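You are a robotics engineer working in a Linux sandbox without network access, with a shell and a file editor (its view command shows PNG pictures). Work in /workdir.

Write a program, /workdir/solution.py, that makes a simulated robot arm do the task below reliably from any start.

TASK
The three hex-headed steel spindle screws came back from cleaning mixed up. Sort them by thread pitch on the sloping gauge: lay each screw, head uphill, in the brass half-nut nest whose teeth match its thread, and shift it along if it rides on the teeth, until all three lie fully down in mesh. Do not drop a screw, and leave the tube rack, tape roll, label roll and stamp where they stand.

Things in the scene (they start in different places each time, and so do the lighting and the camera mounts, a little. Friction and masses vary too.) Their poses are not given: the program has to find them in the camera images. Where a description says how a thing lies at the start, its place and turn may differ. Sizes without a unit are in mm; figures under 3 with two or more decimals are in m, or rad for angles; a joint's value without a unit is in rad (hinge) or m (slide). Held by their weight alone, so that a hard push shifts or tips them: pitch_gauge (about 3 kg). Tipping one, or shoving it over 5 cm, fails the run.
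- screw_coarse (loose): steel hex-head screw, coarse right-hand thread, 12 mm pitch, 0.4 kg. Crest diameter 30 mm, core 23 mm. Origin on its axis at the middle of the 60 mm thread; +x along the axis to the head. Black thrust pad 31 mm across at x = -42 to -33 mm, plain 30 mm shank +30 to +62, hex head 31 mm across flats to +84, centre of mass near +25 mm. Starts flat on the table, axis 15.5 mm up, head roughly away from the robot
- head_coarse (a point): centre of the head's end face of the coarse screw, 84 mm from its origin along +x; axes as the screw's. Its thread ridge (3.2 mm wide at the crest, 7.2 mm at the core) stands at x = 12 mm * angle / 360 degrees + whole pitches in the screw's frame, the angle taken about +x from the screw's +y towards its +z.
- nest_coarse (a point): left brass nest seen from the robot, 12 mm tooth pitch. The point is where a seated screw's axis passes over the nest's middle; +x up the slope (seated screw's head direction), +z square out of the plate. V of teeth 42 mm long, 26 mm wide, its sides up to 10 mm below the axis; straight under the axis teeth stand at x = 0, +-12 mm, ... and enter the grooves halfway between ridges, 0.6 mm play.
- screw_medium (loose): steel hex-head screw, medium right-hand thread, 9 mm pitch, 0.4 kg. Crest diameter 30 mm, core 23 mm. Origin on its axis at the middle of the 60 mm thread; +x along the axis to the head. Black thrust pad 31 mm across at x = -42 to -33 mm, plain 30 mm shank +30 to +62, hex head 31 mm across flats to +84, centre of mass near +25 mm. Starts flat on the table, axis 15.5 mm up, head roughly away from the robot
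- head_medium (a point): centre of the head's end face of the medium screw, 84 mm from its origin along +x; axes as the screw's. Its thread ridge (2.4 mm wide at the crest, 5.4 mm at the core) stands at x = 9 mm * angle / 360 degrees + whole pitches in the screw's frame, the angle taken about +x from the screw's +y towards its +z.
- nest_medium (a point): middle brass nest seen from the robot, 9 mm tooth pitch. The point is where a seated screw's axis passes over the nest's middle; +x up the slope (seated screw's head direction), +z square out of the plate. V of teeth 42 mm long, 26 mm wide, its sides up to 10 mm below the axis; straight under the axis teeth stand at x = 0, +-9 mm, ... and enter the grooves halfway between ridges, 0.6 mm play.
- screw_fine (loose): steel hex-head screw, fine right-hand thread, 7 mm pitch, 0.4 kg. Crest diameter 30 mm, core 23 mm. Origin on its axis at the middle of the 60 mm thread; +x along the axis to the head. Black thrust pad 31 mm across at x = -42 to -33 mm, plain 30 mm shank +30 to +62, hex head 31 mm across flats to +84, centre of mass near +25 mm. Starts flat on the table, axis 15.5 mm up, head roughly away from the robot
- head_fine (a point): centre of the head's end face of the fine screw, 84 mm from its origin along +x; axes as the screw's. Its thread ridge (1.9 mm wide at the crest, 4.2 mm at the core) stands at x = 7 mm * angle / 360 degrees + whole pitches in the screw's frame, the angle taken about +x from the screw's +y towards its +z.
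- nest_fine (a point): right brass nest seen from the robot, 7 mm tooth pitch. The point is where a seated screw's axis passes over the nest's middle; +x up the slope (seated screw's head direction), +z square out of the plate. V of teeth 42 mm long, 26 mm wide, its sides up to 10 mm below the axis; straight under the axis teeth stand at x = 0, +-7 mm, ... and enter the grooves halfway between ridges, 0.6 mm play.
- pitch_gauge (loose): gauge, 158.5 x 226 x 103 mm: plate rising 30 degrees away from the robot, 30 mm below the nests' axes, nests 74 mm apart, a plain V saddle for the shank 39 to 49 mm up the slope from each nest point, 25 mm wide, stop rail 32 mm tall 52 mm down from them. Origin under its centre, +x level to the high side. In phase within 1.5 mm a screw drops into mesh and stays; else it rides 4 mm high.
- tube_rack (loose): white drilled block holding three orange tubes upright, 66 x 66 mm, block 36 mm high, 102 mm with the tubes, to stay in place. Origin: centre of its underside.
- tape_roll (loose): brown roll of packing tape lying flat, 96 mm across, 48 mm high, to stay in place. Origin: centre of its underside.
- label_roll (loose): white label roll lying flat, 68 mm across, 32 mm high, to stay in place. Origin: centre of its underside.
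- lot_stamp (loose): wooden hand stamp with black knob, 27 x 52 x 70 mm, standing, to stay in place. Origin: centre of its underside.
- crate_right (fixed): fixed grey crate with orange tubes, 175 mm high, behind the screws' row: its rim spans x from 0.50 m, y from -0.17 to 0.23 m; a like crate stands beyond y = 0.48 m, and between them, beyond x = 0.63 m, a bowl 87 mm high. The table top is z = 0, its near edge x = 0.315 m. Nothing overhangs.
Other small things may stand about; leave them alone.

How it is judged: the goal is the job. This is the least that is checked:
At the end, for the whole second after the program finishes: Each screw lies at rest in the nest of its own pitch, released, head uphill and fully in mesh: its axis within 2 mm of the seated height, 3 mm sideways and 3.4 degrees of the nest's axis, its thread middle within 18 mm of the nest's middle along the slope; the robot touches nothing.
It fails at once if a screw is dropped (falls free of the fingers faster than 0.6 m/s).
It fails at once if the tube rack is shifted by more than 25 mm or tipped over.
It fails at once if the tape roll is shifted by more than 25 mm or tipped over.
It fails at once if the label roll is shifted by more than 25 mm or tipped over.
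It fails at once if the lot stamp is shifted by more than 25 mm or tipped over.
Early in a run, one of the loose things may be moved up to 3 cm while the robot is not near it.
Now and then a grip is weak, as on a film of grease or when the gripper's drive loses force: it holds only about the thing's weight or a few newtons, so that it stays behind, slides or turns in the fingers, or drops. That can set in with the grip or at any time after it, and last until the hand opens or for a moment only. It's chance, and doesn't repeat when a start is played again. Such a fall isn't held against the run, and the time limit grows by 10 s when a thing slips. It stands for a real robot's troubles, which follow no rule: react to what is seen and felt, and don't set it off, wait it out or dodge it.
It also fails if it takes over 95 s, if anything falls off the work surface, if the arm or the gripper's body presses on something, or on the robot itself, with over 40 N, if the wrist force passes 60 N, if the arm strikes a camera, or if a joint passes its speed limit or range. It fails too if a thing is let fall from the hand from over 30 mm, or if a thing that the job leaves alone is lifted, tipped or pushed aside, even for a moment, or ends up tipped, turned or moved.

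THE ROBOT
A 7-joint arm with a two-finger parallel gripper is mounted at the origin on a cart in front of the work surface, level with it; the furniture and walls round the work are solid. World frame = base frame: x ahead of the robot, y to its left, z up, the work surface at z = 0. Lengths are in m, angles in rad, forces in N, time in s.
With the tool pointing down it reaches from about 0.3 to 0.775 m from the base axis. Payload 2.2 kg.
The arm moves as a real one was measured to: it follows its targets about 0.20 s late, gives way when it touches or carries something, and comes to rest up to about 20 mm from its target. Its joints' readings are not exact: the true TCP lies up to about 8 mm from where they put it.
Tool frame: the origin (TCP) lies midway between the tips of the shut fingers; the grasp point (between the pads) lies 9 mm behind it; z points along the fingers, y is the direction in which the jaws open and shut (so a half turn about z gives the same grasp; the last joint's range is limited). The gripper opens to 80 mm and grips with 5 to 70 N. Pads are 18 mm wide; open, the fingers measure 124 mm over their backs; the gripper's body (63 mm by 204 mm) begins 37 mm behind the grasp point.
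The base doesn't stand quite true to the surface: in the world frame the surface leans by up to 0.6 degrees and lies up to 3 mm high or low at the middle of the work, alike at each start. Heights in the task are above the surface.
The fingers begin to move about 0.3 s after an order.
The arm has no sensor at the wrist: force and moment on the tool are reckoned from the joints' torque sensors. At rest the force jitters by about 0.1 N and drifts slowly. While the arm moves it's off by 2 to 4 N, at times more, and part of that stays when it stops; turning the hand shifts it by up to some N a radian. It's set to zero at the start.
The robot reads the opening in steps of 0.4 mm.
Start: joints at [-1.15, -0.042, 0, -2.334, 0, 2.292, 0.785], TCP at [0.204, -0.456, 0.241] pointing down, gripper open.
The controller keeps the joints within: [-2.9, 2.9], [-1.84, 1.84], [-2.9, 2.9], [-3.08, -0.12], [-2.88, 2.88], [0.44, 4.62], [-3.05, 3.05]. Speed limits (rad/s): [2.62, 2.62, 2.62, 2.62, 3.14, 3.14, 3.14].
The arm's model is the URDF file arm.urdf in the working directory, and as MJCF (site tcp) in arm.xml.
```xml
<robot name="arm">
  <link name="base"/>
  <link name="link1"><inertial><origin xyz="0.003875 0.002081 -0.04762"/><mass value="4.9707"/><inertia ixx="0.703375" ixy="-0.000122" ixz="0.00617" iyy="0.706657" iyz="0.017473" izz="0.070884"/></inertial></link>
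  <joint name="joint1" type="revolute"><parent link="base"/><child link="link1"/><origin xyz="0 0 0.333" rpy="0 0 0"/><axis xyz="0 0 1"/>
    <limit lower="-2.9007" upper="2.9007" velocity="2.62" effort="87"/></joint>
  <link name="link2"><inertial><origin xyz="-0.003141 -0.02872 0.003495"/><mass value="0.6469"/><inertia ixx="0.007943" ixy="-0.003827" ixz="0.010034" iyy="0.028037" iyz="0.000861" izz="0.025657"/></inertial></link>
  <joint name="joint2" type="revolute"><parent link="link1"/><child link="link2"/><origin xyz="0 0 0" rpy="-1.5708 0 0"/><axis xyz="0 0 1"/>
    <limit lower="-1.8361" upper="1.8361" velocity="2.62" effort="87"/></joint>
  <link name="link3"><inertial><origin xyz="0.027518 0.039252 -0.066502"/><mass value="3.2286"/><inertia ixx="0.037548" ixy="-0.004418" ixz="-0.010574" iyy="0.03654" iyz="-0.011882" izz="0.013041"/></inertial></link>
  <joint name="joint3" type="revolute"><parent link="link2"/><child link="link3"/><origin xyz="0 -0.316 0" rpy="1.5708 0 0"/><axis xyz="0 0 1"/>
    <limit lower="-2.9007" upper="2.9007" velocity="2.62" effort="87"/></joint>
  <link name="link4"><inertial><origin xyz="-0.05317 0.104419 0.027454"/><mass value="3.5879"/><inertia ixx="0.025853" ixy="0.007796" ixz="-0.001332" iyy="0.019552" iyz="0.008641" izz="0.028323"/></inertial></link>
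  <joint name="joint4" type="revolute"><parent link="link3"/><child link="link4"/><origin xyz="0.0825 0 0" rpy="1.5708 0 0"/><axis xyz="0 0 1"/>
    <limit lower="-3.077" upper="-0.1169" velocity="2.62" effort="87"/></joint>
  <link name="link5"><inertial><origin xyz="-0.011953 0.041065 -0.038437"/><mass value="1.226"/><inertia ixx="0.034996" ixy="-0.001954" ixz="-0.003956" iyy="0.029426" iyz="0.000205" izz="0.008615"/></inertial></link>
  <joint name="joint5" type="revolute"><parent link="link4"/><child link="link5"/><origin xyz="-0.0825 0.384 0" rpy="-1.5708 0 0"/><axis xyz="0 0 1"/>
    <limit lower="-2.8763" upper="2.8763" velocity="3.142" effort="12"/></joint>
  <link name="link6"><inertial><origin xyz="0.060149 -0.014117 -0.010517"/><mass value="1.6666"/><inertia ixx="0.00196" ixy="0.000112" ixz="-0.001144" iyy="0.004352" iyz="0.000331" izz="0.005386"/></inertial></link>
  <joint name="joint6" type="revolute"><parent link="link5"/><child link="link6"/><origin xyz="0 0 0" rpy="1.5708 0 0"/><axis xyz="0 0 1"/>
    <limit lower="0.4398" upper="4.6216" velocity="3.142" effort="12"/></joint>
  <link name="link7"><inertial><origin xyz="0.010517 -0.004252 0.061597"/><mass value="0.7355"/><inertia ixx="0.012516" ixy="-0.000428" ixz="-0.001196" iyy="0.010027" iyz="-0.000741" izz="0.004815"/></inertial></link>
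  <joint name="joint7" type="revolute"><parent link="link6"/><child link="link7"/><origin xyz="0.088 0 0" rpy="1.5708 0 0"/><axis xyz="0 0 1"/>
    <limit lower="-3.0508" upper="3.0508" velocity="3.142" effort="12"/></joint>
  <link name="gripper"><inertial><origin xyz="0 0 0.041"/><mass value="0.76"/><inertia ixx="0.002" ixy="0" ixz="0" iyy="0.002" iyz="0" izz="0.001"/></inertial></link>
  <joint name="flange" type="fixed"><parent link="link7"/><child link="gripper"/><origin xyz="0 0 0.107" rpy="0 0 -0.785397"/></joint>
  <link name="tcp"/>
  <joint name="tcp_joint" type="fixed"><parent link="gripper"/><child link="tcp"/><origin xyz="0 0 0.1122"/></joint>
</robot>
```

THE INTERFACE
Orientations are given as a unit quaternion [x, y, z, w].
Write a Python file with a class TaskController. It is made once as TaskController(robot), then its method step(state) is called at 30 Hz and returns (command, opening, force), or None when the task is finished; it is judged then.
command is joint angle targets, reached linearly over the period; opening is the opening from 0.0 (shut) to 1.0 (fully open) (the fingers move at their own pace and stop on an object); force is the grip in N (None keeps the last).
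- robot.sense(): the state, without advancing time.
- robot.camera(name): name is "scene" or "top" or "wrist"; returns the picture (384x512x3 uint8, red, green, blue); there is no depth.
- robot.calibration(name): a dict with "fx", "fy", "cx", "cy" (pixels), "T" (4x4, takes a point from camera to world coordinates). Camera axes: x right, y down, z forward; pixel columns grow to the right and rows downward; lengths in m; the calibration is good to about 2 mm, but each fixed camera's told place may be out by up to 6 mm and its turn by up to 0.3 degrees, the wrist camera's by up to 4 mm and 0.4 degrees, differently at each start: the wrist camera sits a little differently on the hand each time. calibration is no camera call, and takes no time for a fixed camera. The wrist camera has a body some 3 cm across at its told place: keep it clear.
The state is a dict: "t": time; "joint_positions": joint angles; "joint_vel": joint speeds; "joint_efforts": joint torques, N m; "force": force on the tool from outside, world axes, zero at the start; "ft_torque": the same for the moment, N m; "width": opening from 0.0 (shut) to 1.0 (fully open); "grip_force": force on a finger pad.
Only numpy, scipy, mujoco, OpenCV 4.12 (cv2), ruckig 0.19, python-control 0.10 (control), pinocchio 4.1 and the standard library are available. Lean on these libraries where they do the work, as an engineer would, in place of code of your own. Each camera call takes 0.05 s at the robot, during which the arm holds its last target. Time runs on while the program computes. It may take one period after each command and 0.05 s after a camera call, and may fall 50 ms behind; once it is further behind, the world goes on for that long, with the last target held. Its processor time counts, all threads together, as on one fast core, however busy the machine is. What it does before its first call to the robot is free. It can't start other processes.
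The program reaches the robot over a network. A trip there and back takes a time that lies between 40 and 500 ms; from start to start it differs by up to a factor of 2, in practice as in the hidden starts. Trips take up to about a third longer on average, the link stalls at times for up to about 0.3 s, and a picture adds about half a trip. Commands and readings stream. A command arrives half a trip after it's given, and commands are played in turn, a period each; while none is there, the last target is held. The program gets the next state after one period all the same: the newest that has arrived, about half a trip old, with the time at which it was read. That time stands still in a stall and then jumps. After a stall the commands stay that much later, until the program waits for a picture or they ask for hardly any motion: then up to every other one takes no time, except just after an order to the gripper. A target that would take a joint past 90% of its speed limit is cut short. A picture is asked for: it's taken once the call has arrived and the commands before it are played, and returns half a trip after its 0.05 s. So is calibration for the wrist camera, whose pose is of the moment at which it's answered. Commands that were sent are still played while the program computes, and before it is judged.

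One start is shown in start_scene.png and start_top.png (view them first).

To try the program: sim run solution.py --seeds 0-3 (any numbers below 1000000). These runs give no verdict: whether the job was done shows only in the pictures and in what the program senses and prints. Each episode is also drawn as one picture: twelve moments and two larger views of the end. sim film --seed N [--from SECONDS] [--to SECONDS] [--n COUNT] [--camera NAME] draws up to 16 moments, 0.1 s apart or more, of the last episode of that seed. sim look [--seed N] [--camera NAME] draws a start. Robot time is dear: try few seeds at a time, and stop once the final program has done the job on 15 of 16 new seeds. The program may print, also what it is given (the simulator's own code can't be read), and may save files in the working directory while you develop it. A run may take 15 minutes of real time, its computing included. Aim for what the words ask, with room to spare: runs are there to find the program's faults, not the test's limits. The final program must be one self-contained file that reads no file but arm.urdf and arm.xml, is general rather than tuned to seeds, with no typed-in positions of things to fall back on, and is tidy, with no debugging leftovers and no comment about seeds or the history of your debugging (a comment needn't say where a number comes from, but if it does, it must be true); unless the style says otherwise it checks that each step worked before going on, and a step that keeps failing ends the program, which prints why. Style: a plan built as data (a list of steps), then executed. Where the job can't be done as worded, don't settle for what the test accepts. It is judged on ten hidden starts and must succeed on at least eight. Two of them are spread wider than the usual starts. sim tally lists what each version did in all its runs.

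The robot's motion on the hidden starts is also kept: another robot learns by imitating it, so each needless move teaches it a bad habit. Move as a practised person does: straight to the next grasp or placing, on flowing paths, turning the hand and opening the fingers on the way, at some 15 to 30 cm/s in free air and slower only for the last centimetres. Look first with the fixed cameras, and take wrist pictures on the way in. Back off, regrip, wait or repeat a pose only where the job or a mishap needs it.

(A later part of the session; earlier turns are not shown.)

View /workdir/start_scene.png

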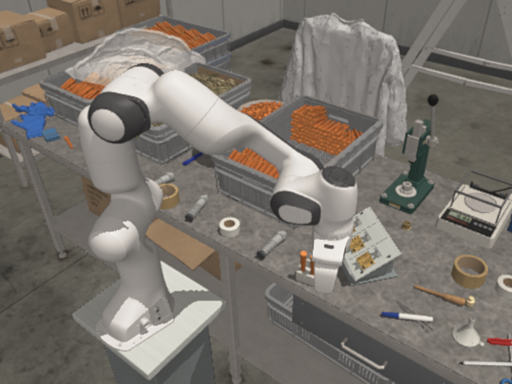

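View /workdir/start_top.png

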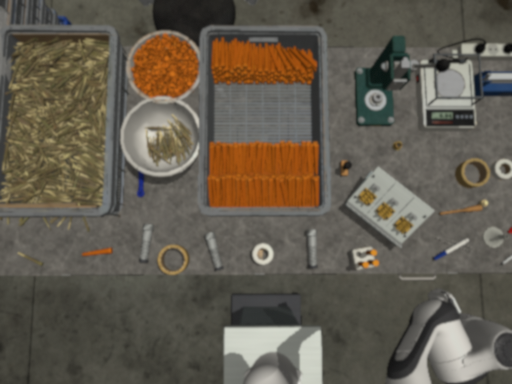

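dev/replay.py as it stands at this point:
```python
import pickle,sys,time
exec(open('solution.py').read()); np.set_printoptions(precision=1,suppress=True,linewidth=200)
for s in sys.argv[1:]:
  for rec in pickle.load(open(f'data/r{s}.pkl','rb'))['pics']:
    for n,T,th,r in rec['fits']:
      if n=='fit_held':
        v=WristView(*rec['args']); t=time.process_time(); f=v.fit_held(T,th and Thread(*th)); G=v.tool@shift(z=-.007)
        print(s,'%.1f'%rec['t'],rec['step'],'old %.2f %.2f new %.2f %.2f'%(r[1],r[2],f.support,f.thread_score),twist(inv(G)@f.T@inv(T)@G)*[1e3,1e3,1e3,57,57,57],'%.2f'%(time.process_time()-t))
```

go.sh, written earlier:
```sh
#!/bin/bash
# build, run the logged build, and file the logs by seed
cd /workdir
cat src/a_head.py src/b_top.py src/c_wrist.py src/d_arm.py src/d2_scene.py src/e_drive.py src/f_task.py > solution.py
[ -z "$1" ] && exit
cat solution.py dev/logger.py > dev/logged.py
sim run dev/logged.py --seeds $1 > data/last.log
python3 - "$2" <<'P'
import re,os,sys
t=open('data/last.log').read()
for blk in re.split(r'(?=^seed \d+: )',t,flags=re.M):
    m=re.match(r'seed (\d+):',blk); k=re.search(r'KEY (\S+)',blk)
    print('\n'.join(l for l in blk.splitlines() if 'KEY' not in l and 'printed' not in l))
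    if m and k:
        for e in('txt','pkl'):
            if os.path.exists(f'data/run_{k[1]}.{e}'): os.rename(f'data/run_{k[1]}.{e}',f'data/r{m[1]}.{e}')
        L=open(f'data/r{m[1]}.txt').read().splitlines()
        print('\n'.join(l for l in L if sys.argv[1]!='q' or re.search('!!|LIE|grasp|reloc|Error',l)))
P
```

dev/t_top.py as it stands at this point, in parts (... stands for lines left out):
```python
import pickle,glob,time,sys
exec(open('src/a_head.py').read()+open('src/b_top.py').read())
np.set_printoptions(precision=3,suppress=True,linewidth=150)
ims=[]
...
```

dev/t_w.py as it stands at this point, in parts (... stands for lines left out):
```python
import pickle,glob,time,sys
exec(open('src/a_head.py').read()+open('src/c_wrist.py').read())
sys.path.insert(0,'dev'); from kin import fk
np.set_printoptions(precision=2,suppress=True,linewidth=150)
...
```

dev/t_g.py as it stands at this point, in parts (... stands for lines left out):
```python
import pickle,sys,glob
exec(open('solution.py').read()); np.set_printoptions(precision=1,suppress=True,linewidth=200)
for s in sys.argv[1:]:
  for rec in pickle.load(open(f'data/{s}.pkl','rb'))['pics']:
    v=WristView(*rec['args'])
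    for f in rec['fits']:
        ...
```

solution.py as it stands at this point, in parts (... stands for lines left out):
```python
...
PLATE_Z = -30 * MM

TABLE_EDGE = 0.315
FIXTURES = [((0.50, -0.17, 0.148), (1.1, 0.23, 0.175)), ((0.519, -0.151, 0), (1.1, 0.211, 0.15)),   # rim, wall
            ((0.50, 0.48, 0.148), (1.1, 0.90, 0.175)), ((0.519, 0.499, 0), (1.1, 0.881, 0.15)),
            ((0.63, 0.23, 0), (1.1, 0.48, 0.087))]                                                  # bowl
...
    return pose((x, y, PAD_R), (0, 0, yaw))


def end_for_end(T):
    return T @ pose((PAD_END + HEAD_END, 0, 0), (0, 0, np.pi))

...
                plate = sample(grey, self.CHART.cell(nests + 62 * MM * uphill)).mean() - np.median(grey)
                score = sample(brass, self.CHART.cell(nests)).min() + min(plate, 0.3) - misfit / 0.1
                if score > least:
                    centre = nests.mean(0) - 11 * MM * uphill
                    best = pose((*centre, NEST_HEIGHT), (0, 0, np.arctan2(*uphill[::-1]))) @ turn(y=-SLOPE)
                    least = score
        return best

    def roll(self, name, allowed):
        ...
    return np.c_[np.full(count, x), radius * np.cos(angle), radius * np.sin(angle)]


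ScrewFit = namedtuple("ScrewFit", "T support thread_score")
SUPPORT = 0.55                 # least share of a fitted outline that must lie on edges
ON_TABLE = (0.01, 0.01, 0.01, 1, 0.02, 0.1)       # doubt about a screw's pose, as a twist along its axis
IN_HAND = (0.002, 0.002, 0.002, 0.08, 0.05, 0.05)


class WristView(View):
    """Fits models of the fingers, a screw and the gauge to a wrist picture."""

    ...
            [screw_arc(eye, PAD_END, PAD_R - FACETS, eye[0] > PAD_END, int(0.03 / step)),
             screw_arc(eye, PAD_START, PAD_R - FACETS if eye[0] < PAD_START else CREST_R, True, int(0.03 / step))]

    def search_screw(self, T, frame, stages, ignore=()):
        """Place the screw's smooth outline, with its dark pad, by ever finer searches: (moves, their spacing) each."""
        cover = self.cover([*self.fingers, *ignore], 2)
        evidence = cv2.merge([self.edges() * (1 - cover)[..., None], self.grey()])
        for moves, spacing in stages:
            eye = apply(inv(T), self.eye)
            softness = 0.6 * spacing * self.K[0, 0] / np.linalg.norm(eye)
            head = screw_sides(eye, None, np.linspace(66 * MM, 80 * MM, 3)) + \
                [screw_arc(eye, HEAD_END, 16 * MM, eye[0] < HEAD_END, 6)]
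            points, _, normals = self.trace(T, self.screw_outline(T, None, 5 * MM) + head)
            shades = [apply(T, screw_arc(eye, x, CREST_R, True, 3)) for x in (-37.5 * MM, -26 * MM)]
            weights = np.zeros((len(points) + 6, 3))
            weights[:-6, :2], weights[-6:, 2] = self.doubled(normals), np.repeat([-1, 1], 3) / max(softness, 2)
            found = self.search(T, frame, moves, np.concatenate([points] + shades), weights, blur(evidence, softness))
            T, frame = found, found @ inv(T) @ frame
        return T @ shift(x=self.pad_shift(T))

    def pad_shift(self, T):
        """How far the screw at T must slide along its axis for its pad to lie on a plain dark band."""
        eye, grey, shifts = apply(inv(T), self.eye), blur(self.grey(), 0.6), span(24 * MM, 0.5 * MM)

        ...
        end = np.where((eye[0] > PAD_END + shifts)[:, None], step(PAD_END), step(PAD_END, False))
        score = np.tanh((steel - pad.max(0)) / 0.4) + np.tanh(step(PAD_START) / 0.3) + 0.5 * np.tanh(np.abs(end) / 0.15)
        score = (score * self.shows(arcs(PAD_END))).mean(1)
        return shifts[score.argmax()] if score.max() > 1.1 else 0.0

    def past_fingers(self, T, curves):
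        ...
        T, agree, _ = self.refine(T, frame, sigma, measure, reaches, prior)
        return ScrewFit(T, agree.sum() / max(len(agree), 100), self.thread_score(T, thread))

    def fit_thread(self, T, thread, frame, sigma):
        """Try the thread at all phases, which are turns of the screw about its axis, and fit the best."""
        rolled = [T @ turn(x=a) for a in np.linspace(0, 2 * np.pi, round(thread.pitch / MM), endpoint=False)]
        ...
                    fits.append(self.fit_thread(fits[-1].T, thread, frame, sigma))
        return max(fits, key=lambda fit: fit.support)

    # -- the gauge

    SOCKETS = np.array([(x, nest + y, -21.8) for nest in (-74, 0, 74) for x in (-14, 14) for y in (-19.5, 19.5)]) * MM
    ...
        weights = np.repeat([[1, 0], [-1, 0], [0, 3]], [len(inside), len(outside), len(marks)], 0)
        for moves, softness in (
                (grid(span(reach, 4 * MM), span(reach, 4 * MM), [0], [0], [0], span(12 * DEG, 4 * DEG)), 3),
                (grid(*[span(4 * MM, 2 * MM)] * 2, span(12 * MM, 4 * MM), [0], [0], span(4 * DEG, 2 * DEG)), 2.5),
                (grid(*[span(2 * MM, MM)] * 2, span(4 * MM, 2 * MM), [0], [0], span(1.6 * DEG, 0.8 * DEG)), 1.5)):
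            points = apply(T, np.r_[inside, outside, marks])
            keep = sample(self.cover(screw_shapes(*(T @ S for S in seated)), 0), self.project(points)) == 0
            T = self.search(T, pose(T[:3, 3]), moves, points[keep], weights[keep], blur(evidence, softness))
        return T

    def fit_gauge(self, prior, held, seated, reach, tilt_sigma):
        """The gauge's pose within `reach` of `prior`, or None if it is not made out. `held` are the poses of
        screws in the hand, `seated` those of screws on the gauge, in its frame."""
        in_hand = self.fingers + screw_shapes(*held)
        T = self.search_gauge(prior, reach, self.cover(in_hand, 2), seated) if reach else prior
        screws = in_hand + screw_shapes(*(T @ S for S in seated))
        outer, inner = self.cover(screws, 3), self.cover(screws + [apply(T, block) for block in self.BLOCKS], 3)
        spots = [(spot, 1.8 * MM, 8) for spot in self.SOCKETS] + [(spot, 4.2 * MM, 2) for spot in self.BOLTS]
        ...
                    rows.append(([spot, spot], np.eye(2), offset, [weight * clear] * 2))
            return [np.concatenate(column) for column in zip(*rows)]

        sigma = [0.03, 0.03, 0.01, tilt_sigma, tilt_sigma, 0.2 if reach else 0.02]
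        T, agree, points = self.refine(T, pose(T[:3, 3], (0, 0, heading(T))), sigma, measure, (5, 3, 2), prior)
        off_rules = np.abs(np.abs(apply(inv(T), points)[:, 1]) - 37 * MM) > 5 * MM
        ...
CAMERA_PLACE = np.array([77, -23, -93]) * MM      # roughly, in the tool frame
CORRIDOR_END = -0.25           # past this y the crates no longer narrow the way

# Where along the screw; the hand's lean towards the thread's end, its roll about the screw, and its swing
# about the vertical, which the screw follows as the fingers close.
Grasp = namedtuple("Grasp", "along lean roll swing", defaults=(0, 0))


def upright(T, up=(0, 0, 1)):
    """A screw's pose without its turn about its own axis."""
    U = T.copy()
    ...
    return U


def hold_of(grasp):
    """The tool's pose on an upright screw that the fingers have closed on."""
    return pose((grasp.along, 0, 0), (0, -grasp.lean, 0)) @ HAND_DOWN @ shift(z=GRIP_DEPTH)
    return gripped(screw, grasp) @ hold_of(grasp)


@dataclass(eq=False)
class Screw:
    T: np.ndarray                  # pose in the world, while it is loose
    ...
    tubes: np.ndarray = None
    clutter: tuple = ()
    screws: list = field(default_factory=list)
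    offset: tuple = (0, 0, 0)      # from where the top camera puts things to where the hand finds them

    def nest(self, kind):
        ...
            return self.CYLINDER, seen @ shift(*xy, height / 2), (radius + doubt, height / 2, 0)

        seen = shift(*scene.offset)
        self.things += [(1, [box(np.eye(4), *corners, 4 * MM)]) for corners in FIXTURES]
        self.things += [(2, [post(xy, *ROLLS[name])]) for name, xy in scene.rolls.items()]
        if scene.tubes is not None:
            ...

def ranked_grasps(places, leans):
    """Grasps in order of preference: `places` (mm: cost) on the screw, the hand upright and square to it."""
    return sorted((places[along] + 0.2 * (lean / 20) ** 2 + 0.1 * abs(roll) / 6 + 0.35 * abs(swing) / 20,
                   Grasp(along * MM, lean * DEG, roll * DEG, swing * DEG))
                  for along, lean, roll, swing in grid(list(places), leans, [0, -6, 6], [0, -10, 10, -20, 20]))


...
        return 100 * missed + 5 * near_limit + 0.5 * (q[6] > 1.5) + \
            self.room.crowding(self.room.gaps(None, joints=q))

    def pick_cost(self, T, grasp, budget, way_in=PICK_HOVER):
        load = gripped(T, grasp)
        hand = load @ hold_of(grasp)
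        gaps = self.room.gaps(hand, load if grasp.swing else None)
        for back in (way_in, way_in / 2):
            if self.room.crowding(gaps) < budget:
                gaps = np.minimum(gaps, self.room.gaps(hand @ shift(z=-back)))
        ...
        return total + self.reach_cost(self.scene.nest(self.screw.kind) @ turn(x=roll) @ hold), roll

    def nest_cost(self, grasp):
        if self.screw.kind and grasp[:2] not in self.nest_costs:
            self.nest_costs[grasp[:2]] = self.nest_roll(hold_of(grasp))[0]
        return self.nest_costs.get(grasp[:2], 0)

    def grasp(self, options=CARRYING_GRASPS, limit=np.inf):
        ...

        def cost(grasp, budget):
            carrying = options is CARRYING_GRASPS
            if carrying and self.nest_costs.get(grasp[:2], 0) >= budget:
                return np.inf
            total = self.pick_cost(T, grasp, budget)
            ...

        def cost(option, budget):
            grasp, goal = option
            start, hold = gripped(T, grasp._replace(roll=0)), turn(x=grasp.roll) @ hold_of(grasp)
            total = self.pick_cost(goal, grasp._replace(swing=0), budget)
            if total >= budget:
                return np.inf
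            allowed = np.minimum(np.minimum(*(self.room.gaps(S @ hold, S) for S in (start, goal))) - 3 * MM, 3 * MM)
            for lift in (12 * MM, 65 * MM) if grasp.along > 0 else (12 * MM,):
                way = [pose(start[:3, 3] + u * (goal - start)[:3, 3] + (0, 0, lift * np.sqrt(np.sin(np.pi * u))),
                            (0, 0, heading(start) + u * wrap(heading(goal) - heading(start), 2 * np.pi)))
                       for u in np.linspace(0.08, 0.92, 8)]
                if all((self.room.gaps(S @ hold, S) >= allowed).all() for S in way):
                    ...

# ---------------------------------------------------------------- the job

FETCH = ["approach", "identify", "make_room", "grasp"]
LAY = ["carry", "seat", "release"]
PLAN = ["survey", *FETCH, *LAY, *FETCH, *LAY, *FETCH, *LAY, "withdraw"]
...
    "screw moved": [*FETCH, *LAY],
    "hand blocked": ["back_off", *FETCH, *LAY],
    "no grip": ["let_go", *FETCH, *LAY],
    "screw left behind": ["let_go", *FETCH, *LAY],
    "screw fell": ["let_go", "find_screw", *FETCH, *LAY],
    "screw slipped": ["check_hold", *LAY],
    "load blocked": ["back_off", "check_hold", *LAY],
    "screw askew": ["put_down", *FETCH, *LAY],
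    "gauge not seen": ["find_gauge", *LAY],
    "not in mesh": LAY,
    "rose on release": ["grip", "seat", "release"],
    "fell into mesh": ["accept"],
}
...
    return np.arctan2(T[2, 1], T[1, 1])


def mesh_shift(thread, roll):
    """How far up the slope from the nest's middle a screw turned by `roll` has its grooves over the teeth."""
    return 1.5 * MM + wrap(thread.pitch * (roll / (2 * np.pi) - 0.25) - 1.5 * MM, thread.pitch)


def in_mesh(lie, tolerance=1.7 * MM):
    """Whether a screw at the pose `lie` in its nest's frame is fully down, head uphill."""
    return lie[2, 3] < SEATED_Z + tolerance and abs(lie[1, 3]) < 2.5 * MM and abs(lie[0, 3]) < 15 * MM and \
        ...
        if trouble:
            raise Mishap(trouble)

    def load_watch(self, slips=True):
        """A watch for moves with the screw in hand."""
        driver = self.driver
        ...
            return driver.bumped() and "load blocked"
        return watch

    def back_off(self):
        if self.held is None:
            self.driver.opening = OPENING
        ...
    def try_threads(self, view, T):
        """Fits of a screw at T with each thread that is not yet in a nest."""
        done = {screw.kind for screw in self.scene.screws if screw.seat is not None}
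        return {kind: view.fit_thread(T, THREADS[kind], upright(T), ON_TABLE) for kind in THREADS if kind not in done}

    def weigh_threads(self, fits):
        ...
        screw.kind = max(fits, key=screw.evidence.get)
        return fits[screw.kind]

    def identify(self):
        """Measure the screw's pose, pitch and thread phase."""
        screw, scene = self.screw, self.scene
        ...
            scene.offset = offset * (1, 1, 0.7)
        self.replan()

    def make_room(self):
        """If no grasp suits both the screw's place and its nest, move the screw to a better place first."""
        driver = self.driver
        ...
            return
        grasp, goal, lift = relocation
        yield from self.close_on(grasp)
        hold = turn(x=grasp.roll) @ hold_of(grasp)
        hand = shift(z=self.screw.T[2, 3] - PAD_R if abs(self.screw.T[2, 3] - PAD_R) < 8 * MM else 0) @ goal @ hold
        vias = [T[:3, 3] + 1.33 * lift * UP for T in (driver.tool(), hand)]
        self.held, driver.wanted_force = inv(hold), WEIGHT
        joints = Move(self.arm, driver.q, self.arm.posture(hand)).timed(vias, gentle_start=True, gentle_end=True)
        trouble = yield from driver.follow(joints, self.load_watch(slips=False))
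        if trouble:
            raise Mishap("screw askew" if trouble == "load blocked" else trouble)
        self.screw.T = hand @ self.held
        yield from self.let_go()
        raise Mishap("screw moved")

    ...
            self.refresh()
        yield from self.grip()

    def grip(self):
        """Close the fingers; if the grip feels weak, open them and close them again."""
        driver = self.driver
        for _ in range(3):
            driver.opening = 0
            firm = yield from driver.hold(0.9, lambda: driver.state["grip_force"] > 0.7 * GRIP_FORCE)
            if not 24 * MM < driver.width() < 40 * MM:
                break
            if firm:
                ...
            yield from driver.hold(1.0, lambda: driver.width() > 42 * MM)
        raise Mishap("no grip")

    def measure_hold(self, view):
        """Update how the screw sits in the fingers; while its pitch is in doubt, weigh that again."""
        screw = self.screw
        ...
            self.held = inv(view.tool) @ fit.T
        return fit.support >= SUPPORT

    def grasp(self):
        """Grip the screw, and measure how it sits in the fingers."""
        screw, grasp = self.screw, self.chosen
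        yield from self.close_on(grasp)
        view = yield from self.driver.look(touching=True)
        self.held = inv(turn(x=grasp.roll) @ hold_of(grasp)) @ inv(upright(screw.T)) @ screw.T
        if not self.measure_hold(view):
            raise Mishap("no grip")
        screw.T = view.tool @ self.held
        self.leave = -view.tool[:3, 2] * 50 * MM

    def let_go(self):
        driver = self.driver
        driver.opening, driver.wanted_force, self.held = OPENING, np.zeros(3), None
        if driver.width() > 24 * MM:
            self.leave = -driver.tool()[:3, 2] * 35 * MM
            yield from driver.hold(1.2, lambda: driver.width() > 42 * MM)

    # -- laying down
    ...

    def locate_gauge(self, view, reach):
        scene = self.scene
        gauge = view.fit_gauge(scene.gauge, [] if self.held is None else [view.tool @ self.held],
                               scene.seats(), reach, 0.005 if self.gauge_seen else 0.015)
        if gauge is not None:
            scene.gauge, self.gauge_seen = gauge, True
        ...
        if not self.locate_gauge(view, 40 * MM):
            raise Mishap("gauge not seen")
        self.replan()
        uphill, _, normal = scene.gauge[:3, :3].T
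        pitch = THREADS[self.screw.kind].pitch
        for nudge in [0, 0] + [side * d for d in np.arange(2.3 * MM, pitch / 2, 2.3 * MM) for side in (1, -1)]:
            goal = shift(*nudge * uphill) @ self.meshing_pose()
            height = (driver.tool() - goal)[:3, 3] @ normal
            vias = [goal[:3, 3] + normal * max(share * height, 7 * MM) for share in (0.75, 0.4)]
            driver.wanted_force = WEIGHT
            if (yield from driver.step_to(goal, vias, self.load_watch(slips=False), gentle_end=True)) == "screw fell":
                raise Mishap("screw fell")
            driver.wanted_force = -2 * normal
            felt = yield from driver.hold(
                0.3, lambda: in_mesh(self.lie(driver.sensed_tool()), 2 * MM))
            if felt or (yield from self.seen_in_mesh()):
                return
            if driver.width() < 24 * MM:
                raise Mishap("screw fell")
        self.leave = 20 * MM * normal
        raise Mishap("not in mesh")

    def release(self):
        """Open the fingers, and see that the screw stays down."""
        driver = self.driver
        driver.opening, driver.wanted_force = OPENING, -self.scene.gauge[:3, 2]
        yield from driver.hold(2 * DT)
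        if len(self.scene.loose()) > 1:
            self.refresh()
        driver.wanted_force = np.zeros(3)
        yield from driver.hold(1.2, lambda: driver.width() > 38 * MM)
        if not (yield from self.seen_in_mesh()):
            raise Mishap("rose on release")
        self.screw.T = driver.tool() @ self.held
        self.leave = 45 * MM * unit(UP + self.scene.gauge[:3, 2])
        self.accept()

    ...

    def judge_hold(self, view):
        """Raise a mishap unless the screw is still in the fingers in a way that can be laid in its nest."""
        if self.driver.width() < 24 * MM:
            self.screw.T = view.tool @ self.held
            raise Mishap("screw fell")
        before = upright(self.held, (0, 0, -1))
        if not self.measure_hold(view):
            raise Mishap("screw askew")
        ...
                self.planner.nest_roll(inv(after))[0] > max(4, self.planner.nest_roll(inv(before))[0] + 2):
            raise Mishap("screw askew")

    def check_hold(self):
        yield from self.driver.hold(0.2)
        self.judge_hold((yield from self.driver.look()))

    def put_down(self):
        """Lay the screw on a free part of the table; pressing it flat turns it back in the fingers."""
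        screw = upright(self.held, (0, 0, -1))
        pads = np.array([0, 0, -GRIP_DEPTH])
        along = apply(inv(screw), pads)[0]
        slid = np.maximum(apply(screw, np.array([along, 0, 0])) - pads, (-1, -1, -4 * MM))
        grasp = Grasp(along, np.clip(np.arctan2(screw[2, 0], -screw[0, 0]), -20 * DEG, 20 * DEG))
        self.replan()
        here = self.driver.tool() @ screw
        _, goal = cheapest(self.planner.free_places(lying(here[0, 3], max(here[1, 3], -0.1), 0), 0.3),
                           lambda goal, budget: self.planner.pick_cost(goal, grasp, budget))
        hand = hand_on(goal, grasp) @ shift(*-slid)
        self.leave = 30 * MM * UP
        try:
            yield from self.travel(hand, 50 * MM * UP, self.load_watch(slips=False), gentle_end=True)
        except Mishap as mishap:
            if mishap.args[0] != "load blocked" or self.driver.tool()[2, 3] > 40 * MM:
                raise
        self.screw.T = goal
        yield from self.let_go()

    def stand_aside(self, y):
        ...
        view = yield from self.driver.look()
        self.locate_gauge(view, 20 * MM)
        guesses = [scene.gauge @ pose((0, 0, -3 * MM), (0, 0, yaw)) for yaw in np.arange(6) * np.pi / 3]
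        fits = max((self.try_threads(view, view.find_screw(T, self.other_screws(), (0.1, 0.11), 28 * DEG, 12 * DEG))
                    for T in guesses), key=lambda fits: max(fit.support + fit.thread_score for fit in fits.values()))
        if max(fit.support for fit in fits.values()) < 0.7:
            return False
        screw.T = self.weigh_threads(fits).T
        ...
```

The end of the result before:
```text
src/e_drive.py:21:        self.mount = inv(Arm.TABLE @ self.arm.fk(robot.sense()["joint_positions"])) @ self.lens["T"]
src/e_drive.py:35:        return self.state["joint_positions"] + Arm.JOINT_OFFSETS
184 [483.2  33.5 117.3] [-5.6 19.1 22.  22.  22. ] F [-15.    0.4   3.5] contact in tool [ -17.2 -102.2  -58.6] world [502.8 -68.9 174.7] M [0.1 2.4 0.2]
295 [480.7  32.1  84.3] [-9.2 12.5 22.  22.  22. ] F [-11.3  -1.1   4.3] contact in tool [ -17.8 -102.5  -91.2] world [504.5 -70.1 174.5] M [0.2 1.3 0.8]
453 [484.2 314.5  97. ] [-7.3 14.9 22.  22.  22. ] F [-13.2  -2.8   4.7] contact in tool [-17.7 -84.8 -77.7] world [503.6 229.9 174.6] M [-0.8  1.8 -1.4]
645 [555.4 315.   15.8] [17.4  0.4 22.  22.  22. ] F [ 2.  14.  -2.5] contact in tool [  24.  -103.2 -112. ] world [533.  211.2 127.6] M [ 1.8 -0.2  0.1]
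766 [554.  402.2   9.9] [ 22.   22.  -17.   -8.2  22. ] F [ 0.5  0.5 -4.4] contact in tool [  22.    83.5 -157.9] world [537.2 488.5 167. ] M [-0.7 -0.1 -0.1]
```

```bash
cd /workdir && python3 - <<'E'
p='src/a_head.py'; s=open(p).read()
a=s.index("FIXTURES = "); b=s.index("ROLLS = ")
s=s[:a]+'''FIXTURES = [                       # boxes, as their lowest and highest corners
    ((0.504, -0.17, 0.148), (1.1, 0.23, 0.175)),       # right crate: rim
    ((0.521, -0.151, 0.0), (1.1, 0.211, 0.15)),        # and walls
    ((0.504, 0.48, 0.148), (1.1, 0.90, 0.175)),        # left crate: rim
    ((0.521, 0.499, 0.0), (1.1, 0.881, 0.15)),         # and walls
    ((0.63, 0.23, 0.0), (1.1, 0.48, 0.087)),           # bowl
]
'''+s[b:]
s=s.replace('''def end_for_end(T):''','''def standing(x, y, yaw):
    """Pose of the gauge on the table."""
    return pose((x, y, NEST_HEIGHT), (0, 0, yaw)) @ turn(y=-SLOPE)


def on_table(screw):
    return screw[2, 3] < PAD_R + 4 * MM and abs(screw[2, 0]) < 4 * DEG


def end_for_end(T):''')
open(p,'w').write(s)

p='src/b_top.py'; s=open(p).read()
s=s.replace('''                    centre = nests.mean(0) - 11 * MM * uphill
                    best = pose((*centre, NEST_HEIGHT), (0, 0, np.arctan2(*uphill[::-1]))) @ turn(y=-SLOPE)
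                    least = score
''','''                    best, least = standing(*nests.mean(0) - 11 * MM * uphill, np.arctan2(*uphill[::-1])), score
''')
open(p,'w').write(s)

p='src/c_wrist.py'; s=open(p).read()
a=s.index("SUPPORT = "); b=s.index("class WristView")
s=s[:a]+'''SUPPORT, GOOD_SUPPORT = 0.6, 0.82      # share of a fitted outline that lies on edges: the least, and a good one

# Doubt about a screw's pose, as a twist in a frame along its axis.
ON_TABLE = (0.01, 0.01, 0.0003, 1, 0.005, 0.1)
ANYWHERE = (0.01, 0.01, 0.01, 1, 0.1, 0.1)
IN_HAND = (0.002, 0.002, 0.002, 0.08, 0.05, 0.05)


'''+s[b:]
a=s.index("    def search_screw("); b=s.index("    def pad_shift(")
s=s[:a]+'''    def search_screw(self, T, frame, stages, ignore=()):
        """Place the screw's outline, with its dark pad, by ever finer searches. Each stage has its moves,
        their spacing, and the thread or None."""
        cover = self.cover([*self.fingers, *ignore], 2)
        evidence = cv2.merge([self.edges() * (1 - cover)[..., None], self.grey()])
        for moves, spacing, thread in stages:
            eye = apply(inv(T), self.eye)
            softness = 0.6 * spacing * self.K[0, 0] / np.linalg.norm(eye)
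            head = screw_sides(eye, None, np.linspace(66 * MM, 80 * MM, 3)) + \\
                [screw_arc(eye, HEAD_END, 16 * MM, eye[0] < HEAD_END, 6)]
            points, _, normals = self.trace(T, self.screw_outline(T, thread, (1.5 if thread else 5) * MM) + head)
            shades = [apply(T, screw_arc(eye, x, CREST_R, True, 3)) for x in (-37.5 * MM, -26 * MM)]
            weights = np.zeros((len(points) + 6, 3))
            weights[:-6, :2], weights[-6:, 2] = self.doubled(normals), np.repeat([-1, 1], 3) / max(softness, 2)
            found = self.search(T, frame, moves, np.concatenate([points] + shades), weights, blur(evidence, softness))
            T, frame = found, found @ inv(T) @ frame
        return T

'''+s[b:]
s=s.replace('''    def pad_shift(self, T):
        """How far the screw at T must slide along its axis for its pad to lie on a plain dark band."""''','''    def slide_to_pad(self, T):
        """T slid along its axis until the screw's pad lies on a band that is darker than the steel."""''')
s=s.replace("        return shifts[score.argmax()] if score.max() > 1.1 else 0.0","        return T @ shift(x=shifts[score.argmax()]) if score.max() > 1.1 else T")
a=s.index("    def fit_thread("); b=s.index("    # -- the gauge")
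s=s[:a]+'''    def fit_thread(self, T, thread, sigma):
        """Try the thread at all phases, which are turns of the screw about its axis, and fit the best."""
        rolled = [T @ turn(x=a) for a in np.linspace(0, 2 * np.pi, round(thread.pitch / MM), endpoint=False)]
        best = max(rolled, key=lambda candidate: self.thread_score(candidate, thread))
        return self.fit_screw(best, thread, upright(T), sigma, (3, 2, 1.5))

    def find_screw(self, T, ignore, reach=(42 * MM, 42 * MM), swing=16 * DEG):
        """The pose of a loose screw near T, elsewhere than in the shapes `ignore`."""
        step = 3 * MM if max(reach) < 0.05 else 4 * MM
        rise, tilt, sigma = (0, 0, ON_TABLE) if on_table(T) else (12 * MM, 12 * DEG, ANYWHERE)
        rough = grid(span(reach[0], step), span(reach[1], step), [0], [0], [0], span(swing, max(4 * DEG, swing / 4)))
        fine = grid(span(4 * MM, MM), span(3 * MM, MM), span(rise, 4 * MM), [0], span(tilt, 6 * DEG),
                    span(4 * DEG, 2 * DEG))
        T = self.slide_to_pad(self.search_screw(T, T, [(rough, step, None), (fine, MM, None)], ignore))
        return self.fit_screw(T, None, T, np.multiply(sigma, (0.1, 1, 1, 1e-4, 1, 1)), (3, 2)).T

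    def fit_held(self, T, thread):
        """A screw between the fingers, last known at T. The search widens while the fit is poor."""
        frame = self.tool @ shift(z=-GRIP_DEPTH)
        near = grid(span(5 * MM, MM), span(2 * MM, MM), span(4.5 * MM, 1.5 * MM), [0], span(4 * DEG, 2 * DEG),
                    span(3 * DEG, 1.5 * DEG))
        wide = grid(span(36 * MM, 3 * MM), [0], span(12 * MM, 3 * MM), [0], span(45 * DEG, 5 * DEG),
                    span(18 * DEG, 6 * DEG))

        def starts():
            yield T
            yield self.search_screw(T, frame, [(near, MM, thread)])
            found = self.slide_to_pad(self.search_screw(T, frame, [(wide, 3 * MM, None), (near, MM, None)]))
            yield self.search_screw(found, frame, [(near, MM, thread)])
            yield self.fit_thread(self.slide_to_pad(best.T), thread, ANYWHERE).T
            yield self.fit_thread(found, thread, ANYWHERE).T

        best = ScrewFit(T, 0, 0)
        for start in starts():
            best = max(best, self.fit_screw(start, thread, frame, IN_HAND, (4, 2, 1.5)), key=ScrewFit.merit)
            if best.support >= GOOD_SUPPORT:
                break
        return best

'''+s[b:]
s=s.replace('''ScrewFit = namedtuple("ScrewFit", "T support thread_score")
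''','''class ScrewFit(namedtuple("ScrewFit", "T support thread_score")):
    def merit(self):
        return self.support + 0.5 * self.thread_score


''')
s=s.replace("def fit_gauge(self, prior, held, seated, reach, tilt_sigma):","def fit_gauge(self, T, held, seated, reach):").replace("within `reach` of `prior`","within `reach` of T")
s=s.replace("        T = self.search_gauge(prior, reach, self.cover(in_hand, 2), seated) if reach else prior\n","        prior = standing(*T[:2, 3], heading(T))\n        if reach:\n            T = self.search_gauge(prior, reach, self.cover(in_hand, 2), seated)\n")
s=s.replace("sigma = [0.03, 0.03, 0.01, tilt_sigma, tilt_sigma, 0.2 if reach else 0.02]","sigma = [0.03, 0.03, 0.0006, 0.003, 0.003, 0.2 if reach else 0.01]")
s=s.replace('''                (grid(*[span(4 * MM, 2 * MM)] * 2, span(12 * MM, 4 * MM), [0], [0], span(4 * DEG, 2 * DEG)), 2.5),
                (grid(*[span(2 * MM, MM)] * 2, span(4 * MM, 2 * MM), [0], [0], span(1.6 * DEG, 0.8 * DEG)), 1.5)):''','''                (grid(*[span(6 * MM, 2 * MM)] * 2, span(4 * MM, 4 * MM), [0], [0], span(4 * DEG, 2 * DEG)), 2.5),
                (grid(*[span(2 * MM, MM)] * 2, span(2 * MM, 2 * MM), [0], [0], span(1.6 * DEG, 0.8 * DEG)), 1.5)):''')
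open(p,'w').write(s)

p='src/d2_scene.py'; s=open(p).read()
a=s.index("# Where along the screw;"); b=s.index("@dataclass(eq=False)")
up=s[s.index("def upright("):s.index("def hold_of(")]
s=s[:a]+'''# Where along the screw; the hand's lean towards the thread's end; its swing about the vertical, which leaves
# the screw aslant between the pads; and its roll about the screw.
Grasp = namedtuple("Grasp", "along lean swing roll", defaults=(0, 0))


def hold_of(grasp):
    """The tool's pose on an upright screw, leaving out the roll, which can be changed in the air."""
    return pose((grasp.along, 0, 0), (0, 0, grasp.swing)) @ turn(y=-grasp.lean) @ HAND_DOWN @ shift(z=GRIP_DEPTH)


def hand_on(screw, grasp):
    return screw @ turn(x=grasp.roll) @ hold_of(grasp)


'''+s[b:]
s=s.replace('''abs(roll) / 6 + 0.35 * abs(swing) / 20,
                   Grasp(along * MM, lean * DEG, roll * DEG, swing * DEG))
                  for along, lean, roll, swing in grid(list(places), leans, [0, -6, 6], [0, -10, 10, -20, 20]))''','''abs(roll) / 6 + 0.5 * abs(swing) / 18,
                   Grasp(along * MM, lean * DEG, swing * DEG, roll * DEG))
                  for along, lean, swing, roll in grid(list(places), leans, [0, -9, 9, -18, 18], [0, -6, 6]))''')
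s=s.replace('''        load = gripped(T, grasp)
        hand = load @ hold_of(grasp)
        gaps = self.room.gaps(hand, load if grasp.swing else None)
        for back in (way_in, way_in / 2):''','''        hand = hand_on(T, grasp)
        gaps = self.room.gaps(hand)
        for back in (PICK_HOVER, PICK_HOVER / 2):''').replace("def pick_cost(self, T, grasp, budget, way_in=PICK_HOVER):","def pick_cost(self, T, grasp, budget):")
s=s.replace('''        if self.screw.kind and grasp[:2] not in self.nest_costs:
            self.nest_costs[grasp[:2]] = self.nest_roll(hold_of(grasp))[0]
        return self.nest_costs.get(grasp[:2], 0)''','''        if self.screw.kind and grasp[:3] not in self.nest_costs:
            self.nest_costs[grasp[:3]] = self.nest_roll(hold_of(grasp))[0]
        return self.nest_costs.get(grasp[:3], 0)''').replace("self.nest_costs.get(grasp[:2], 0) >= budget","self.nest_costs.get(grasp[:3], 0) >= budget")
s=s.replace('''            start, hold = gripped(T, grasp._replace(roll=0)), turn(x=grasp.roll) @ hold_of(grasp)
            total = self.pick_cost(goal, grasp._replace(swing=0), budget)''','''            hold = hand_on(np.eye(4), grasp)
            total = self.pick_cost(goal, grasp, budget)''')
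s=s.replace("for S in (start, goal))) - 3 * MM","for S in (T, goal))) - 3 * MM").replace("way = [pose(start[:3, 3] + u * (goal - start)[:3, 3]","way = [pose(T[:3, 3] + u * (goal - T)[:3, 3]").replace("(0, 0, heading(start) + u * wrap(heading(goal) - heading(start), 2 * np.pi)))","(0, 0, heading(T) + u * wrap(heading(goal) - heading(T), 2 * np.pi)))")
s=s.replace("box(np.eye(4), *corners, 4 * MM)","box(np.eye(4), *corners, 3 * MM)")
s=s.replace("    offset: tuple = (0, 0, 0)      # from","    offset: tuple = (0, 0)         # from")
open(p,'w').write(s)
p='src/a_head.py'; s=open(p).read()
s=s.replace("def end_for_end(T):",up+"def end_for_end(T):")
open(p,'w').write(s)
E
cat > /tmp/edit.py <<'E'
p='src/f_task.py'; s=open(p).read()
def rep(a,b,n=1):
    global s
    assert s.count(a)>=1,a
    s=s.replace(a,b)
def between(a,b,new):
    global s
    i=s.index(a); j=s.index(b,i); s=s[:i]+new+s[j:]
rep('"make_room", "grasp"]','"make_room", "grasp", "check_grip"]')
rep('''    "screw left behind":''','''    "weak grip": ["let_go", "grip", "check_grip", *LAY],
    "screw left behind":''')
rep('''    "screw askew": ["put_down", *FETCH, *LAY],''','''    "poor hold": ["put_down", *FETCH, *LAY],''')
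rep('"screw askew"','"poor hold"')
rep('''    "not in mesh": LAY,
    "rose on release": ["grip", "seat", "release"],''','''    "not in mesh": ["grip", "seat", "release"],''')
between("    def load_watch(","    def back_off(",'''    def empty_hand(self):
        """What became of the screw, if the fingers have closed on nothing."""
        if self.driver.width() > 24 * MM:
            return None
        now = self.driver.sensed_tool() @ self.held
        if on_table(self.screw.T) and now[2, 3] < 0.1 and np.linalg.norm((now - self.screw.T)[:2, 3]) < 30 * MM:
            return "screw left behind"
        self.screw.T = now
        return "screw fell"

    def firm(self):
        return self.driver.state["grip_force"] > 0.6 * GRIP_FORCE

    def load_watch(self, slips=True):
        """A watch for moves with the screw in hand."""
        driver = self.driver
        width, firm = driver.width(), self.firm()

        def watch(_):
            slipped = slips and (abs(driver.width() - width) > MM or firm and not self.firm())
            return self.empty_hand() or slipped and "screw slipped" or driver.bumped() and "load blocked"
        return watch

''')
rep("view.fit_thread(T, THREADS[kind], upright(T), ON_TABLE) for kind in THREADS if kind not in done}","view.fit_thread(T, THREADS[kind], sigma) for kind in THREADS if kind not in done}")
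rep('''        return {kind: view.fit_thread''','''        sigma = ON_TABLE if on_table(T) and self.held is None else ANYWHERE
        return {kind: view.fit_thread''')
between("    def identify(self):","    def make_room(",'''    def best_sighting(self, view, guesses, *search):
        """The thread fits for the best of the screws found near the guessed poses."""
        return max((self.try_threads(view, view.find_screw(T, self.other_screws(), *search)) for T in guesses),
                   key=lambda fits: max(map(ScrewFit.merit, fits.values())))

    def identify(self):
        """Measure the screw's pose, pitch and thread phase."""
        screw = self.screw
        view = yield from self.driver.look()
        expected = lying(*screw.T[:2, 3], heading(screw.T)) if on_table(screw.T) else upright(screw.T)
        fits = self.best_sighting(view, [expected, end_for_end(expected)] if screw.either_way else [expected])
        if max(fit.support for fit in fits.values()) < SUPPORT:
            raise Mishap("screw not seen")
        first_sight = not screw.kind
        screw.T, screw.either_way = self.weigh_threads(fits).T, False
        offset = (screw.T - expected)[:2, 3]
        if first_sight and np.linalg.norm(offset) < 13 * MM:
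            self.scene.offset = offset
        self.replan()

''')
between("        hold = turn(x=grasp.roll) @ hold_of(grasp)\n        hand = shift(z=self","        vias = [T[:3, 3] + 1.33","        hand = hand_on(goal, grasp)\n")
rep("self.held, driver.wanted_force = inv(hold), WEIGHT","self.held, driver.wanted_force = inv(hand) @ goal, WEIGHT")
rep("        self.screw.T = hand @ self.held\n","        self.screw.T = goal\n")
between("    def grip(self):","    def measure_hold(",'''    def grip(self):
        self.driver.opening = 0
        yield from self.driver.hold(0.9, self.firm)
        if not 24 * MM < self.driver.width() < 40 * MM:
            raise Mishap("no grip")

''')
between("    def grasp(self):","    def let_go(",'''    def grasp(self):
        yield from self.close_on(self.chosen)

    def check_grip(self):
        """Feel that the grip is firm, and measure how the screw sits in the fingers."""
        screw = self.screw
        view = yield from self.driver.look(touching=True)
        if not self.firm():
            raise Mishap("weak grip")
        held = inv(view.tool) @ screw.T
        self.held = shift(y=-nearest_to_pads(held)[1]) @ held
        if not self.measure_hold(view):
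            raise Mishap("no grip")
        screw.T = view.tool @ self.held
        self.leave = -view.tool[:3, 2] * 50 * MM

''')
rep('''def mesh_shift(''','''def nearest_to_pads(held):
    """The point of a held screw's axis that is nearest to the middle of the pads, in the tool frame."""
    return held[:3, 3] + held[:3, 0] * (held[:3, 0] @ ((0, 0, -GRIP_DEPTH) - held[:3, 3]))


def mesh_shift(''')
rep('''        gauge = view.fit_gauge(scene.gauge, [] if self.held is None else [view.tool @ self.held],
                               scene.seats(), reach, 0.005 if self.gauge_seen else 0.015)''','''        gauge = view.fit_gauge(scene.gauge, [] if self.held is None else [view.tool @ self.held], scene.seats(), reach)''')
between("        uphill, _, normal = scene.gauge","    def release(",'''        pitch = THREADS[self.screw.kind].pitch
        nudges = [0, 0] + [side * d for d in np.arange(2.3 * MM, pitch / 2, 2.3 * MM) for side in (-1, 1)]
        heights = {}
        for nudge in nudges:
            if (yield from self.lower(nudge)) or (yield from self.seen_in_mesh()):
                return
            heights[nudge] = self.lie(driver.tool())[2, 3]
        lowest = min(heights, key=heights.get)
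        if lowest != nudges[-1]:
            yield from self.lower(lowest)

    def lower(self, nudge):
        """Lay the screw down `nudge` uphill of its place in mesh; True if the joints show it to be fully down."""
        driver = self.driver
        uphill, _, normal = self.scene.gauge[:3, :3].T
        goal = shift(*nudge * uphill) @ self.meshing_pose()
        height = (driver.tool() - goal)[:3, 3] @ normal
        vias = [goal[:3, 3] + normal * max(share * height, 7 * MM) for share in (0.75, 0.4)]
        driver.wanted_force = WEIGHT
        yield from driver.step_to(goal, vias, self.load_watch(slips=False), gentle_end=True)
        driver.wanted_force = -2 * normal
        down = yield from driver.hold(0.3, lambda: in_mesh(self.lie(driver.sensed_tool())))
        if loss := self.empty_hand():
            raise Mishap(loss)
        return down

''')
rep('''        if not (yield from self.seen_in_mesh()):
            raise Mishap("rose on release")
        self.screw.T = driver.tool() @ self.held
''','''        meshed = yield from self.seen_in_mesh()
        self.screw.T = driver.tool() @ self.held
        if not meshed:
            raise Mishap("not in mesh")
''')
rep('''        if self.driver.width() < 24 * MM:
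            self.screw.T = view.tool @ self.held
            raise Mishap("screw fell")
        before''','''        if loss := self.empty_hand():
            raise Mishap(loss)
        before''')
between("    def check_hold(self):","        try:\n",'''    def check_hold(self):
        """After a slip: go on if the grip is firm again or the nest is near, else get the screw onto the table."""
        view = yield from self.driver.look()
        self.judge_hold(view)
        here = view.tool @ self.held
        if not self.firm() and on_table(here):
            self.screw.T = here
            raise Mishap("weak grip")
        if not self.firm() and np.linalg.norm((here - self.scene.nest(self.screw.kind))[:3, 3]) > 0.12:
            raise Mishap("poor hold")

    def put_down(self):
        """Lay the screw on a free part of the table; pressing it flat turns it back in the fingers."""
        screw, centre = upright(self.held, (0, 0, -1)), nearest_to_pads(self.held)
        lean, swing = np.arctan2(screw[2, 0], -screw[0, 0]), np.arcsin(screw[1, 0])
        grasp = Grasp(apply(inv(screw), centre)[0], np.clip(lean, -20 * DEG, 20 * DEG), -swing)
        self.replan()
        here = self.driver.tool() @ screw
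        places = self.planner.free_places(lying(here[0, 3], here[1, 3], heading(here)), 0.45)
        _, goal = cheapest(places, lambda goal, budget: self.planner.pick_cost(goal, grasp, budget))
        hand = hand_on(goal, grasp) @ shift(z=min(-centre[2] - GRIP_DEPTH, 4 * MM))
        clearance = smoothstep(np.linalg.norm((goal - here)[:2, 3]) / 0.1) * 40 * MM * UP
        self.leave = clearance * (here[2, 3] < 0.14)
''')
rep("yield from self.travel(hand, 50 * MM * UP, self.load_watch(slips=False), gentle_end=True)","yield from self.travel(hand, clearance, self.load_watch(slips=False), gentle_end=True)")
between("        fits = max((self.try_threads(view, view.find_screw(T, self.other_screws(), (0.1","        if max(fit.support for fit in fits.values()) < 0.7","        fits = self.best_sighting(view, guesses, (0.1, 0.11), 28 * DEG)\n")
rep("tolerance=1.7 * MM","tolerance=2 * MM")
open(p,'w').write(s)
p='dev/logger.py'; s=open(p).read()
s=s.replace("s.driver.state['joint_positions']","s.driver.joints()")
open(p,'w').write(s)
E
python3 /tmp/edit.py && dev/go.sh && cat > dev/replay.py <<'E'
import pickle,sys,time
exec(open('solution.py').read()); np.set_printoptions(precision=1,suppress=True,linewidth=200)
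arm=Arm(); SC=[1e3,1e3,1e3,57,57,57]
for s in sys.argv[1:]:
  for rec in pickle.load(open(f'data/{s}.pkl','rb'))['pics']:
    a=list(rec['args']); fix=np.eye(4)
    if s[:2] in('ol','v4'): a[2]=arm.fk(rec['q']+Arm.JOINT_OFFSETS); fix=a[2]@inv(rec['args'][2])
    v=WristView(*a); out=''; f=None
    for n,T,th,r in rec['fits']:
      if n=='fit_held':
        th=Thread(*th); t=time.process_time(); T=fix@T; f=v.fit_held(T,th); G=v.tool@shift(z=-.007)
        out+='old %.2f %.2f new %.2f %.2f %s cpu %.2f'%(r[1],r[2],f.support,f.thread_score,twist(inv(G)@f.T@inv(T)@G)*SC,time.process_time()-t)
        if on_table(f.T): out+=' z %.1f'%(f.T[2,3]*1e3)
      if n=='gauge' and f:
        G=v.fit_gauge(fix@T[0],[f.T],T[2],T[3])
        if G is None: out+=' NO GAUGE'; continue
        lie=inv(G@shift(y=th.nest_y))@f.T; out+=' Gz %.1f'%(G[2,3]*1e3)
        if lie[2,3]<.01: out+=' LIE %s %s ph %.1f'%(lie[:3,3]*1e3,lie[1:3,0]/DEG,wrap(lie[0,3]-mesh_shift(th,roll_of(lie)),th.pitch)*1e3)
    for A,r in rec.get('finds',[]):
        T=lying(*A[0][:2,3],heading(A[0])); T1=v.find_screw(T,A[1]); out+=' find %s '%(twist(inv(T)@T1)*SC)+' '.join('%.2f/%.2f'%v.fit_thread(T1,th,ON_TABLE)[1:] for th in THREADS.values())
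    if out: print(s,'%.1f'%rec['t'],rec['step'],out)
E
python3 dev/replay.py old_r0 v4_1 v4_2 v4_3 v4_4
```

```text
old_r0 5.8 grasp old 0.67 0.84 new 0.94 0.89 [15.   0.  -1.1 23.9 -0.6  0.9] cpu 0.45 z 16.2
old_r0 9.7 grasp old 0.83 0.86 new 0.86 0.89 [ 1.5  0.3 -0.4 -0.1  0.2  0.3] cpu 0.03 z 16.0
Traceback (most recent call last):
  File "/workdir/dev/replay.py", line 17, in <module>
    lie=inv(G@shift(y=th.nest_y))@f.T; out+=' Gz %.1f'%(G[2,3]*1e3)
                      ^^^^^^^^^
AttributeError: 'NoneType' object has no attribute 'nest_y'
```

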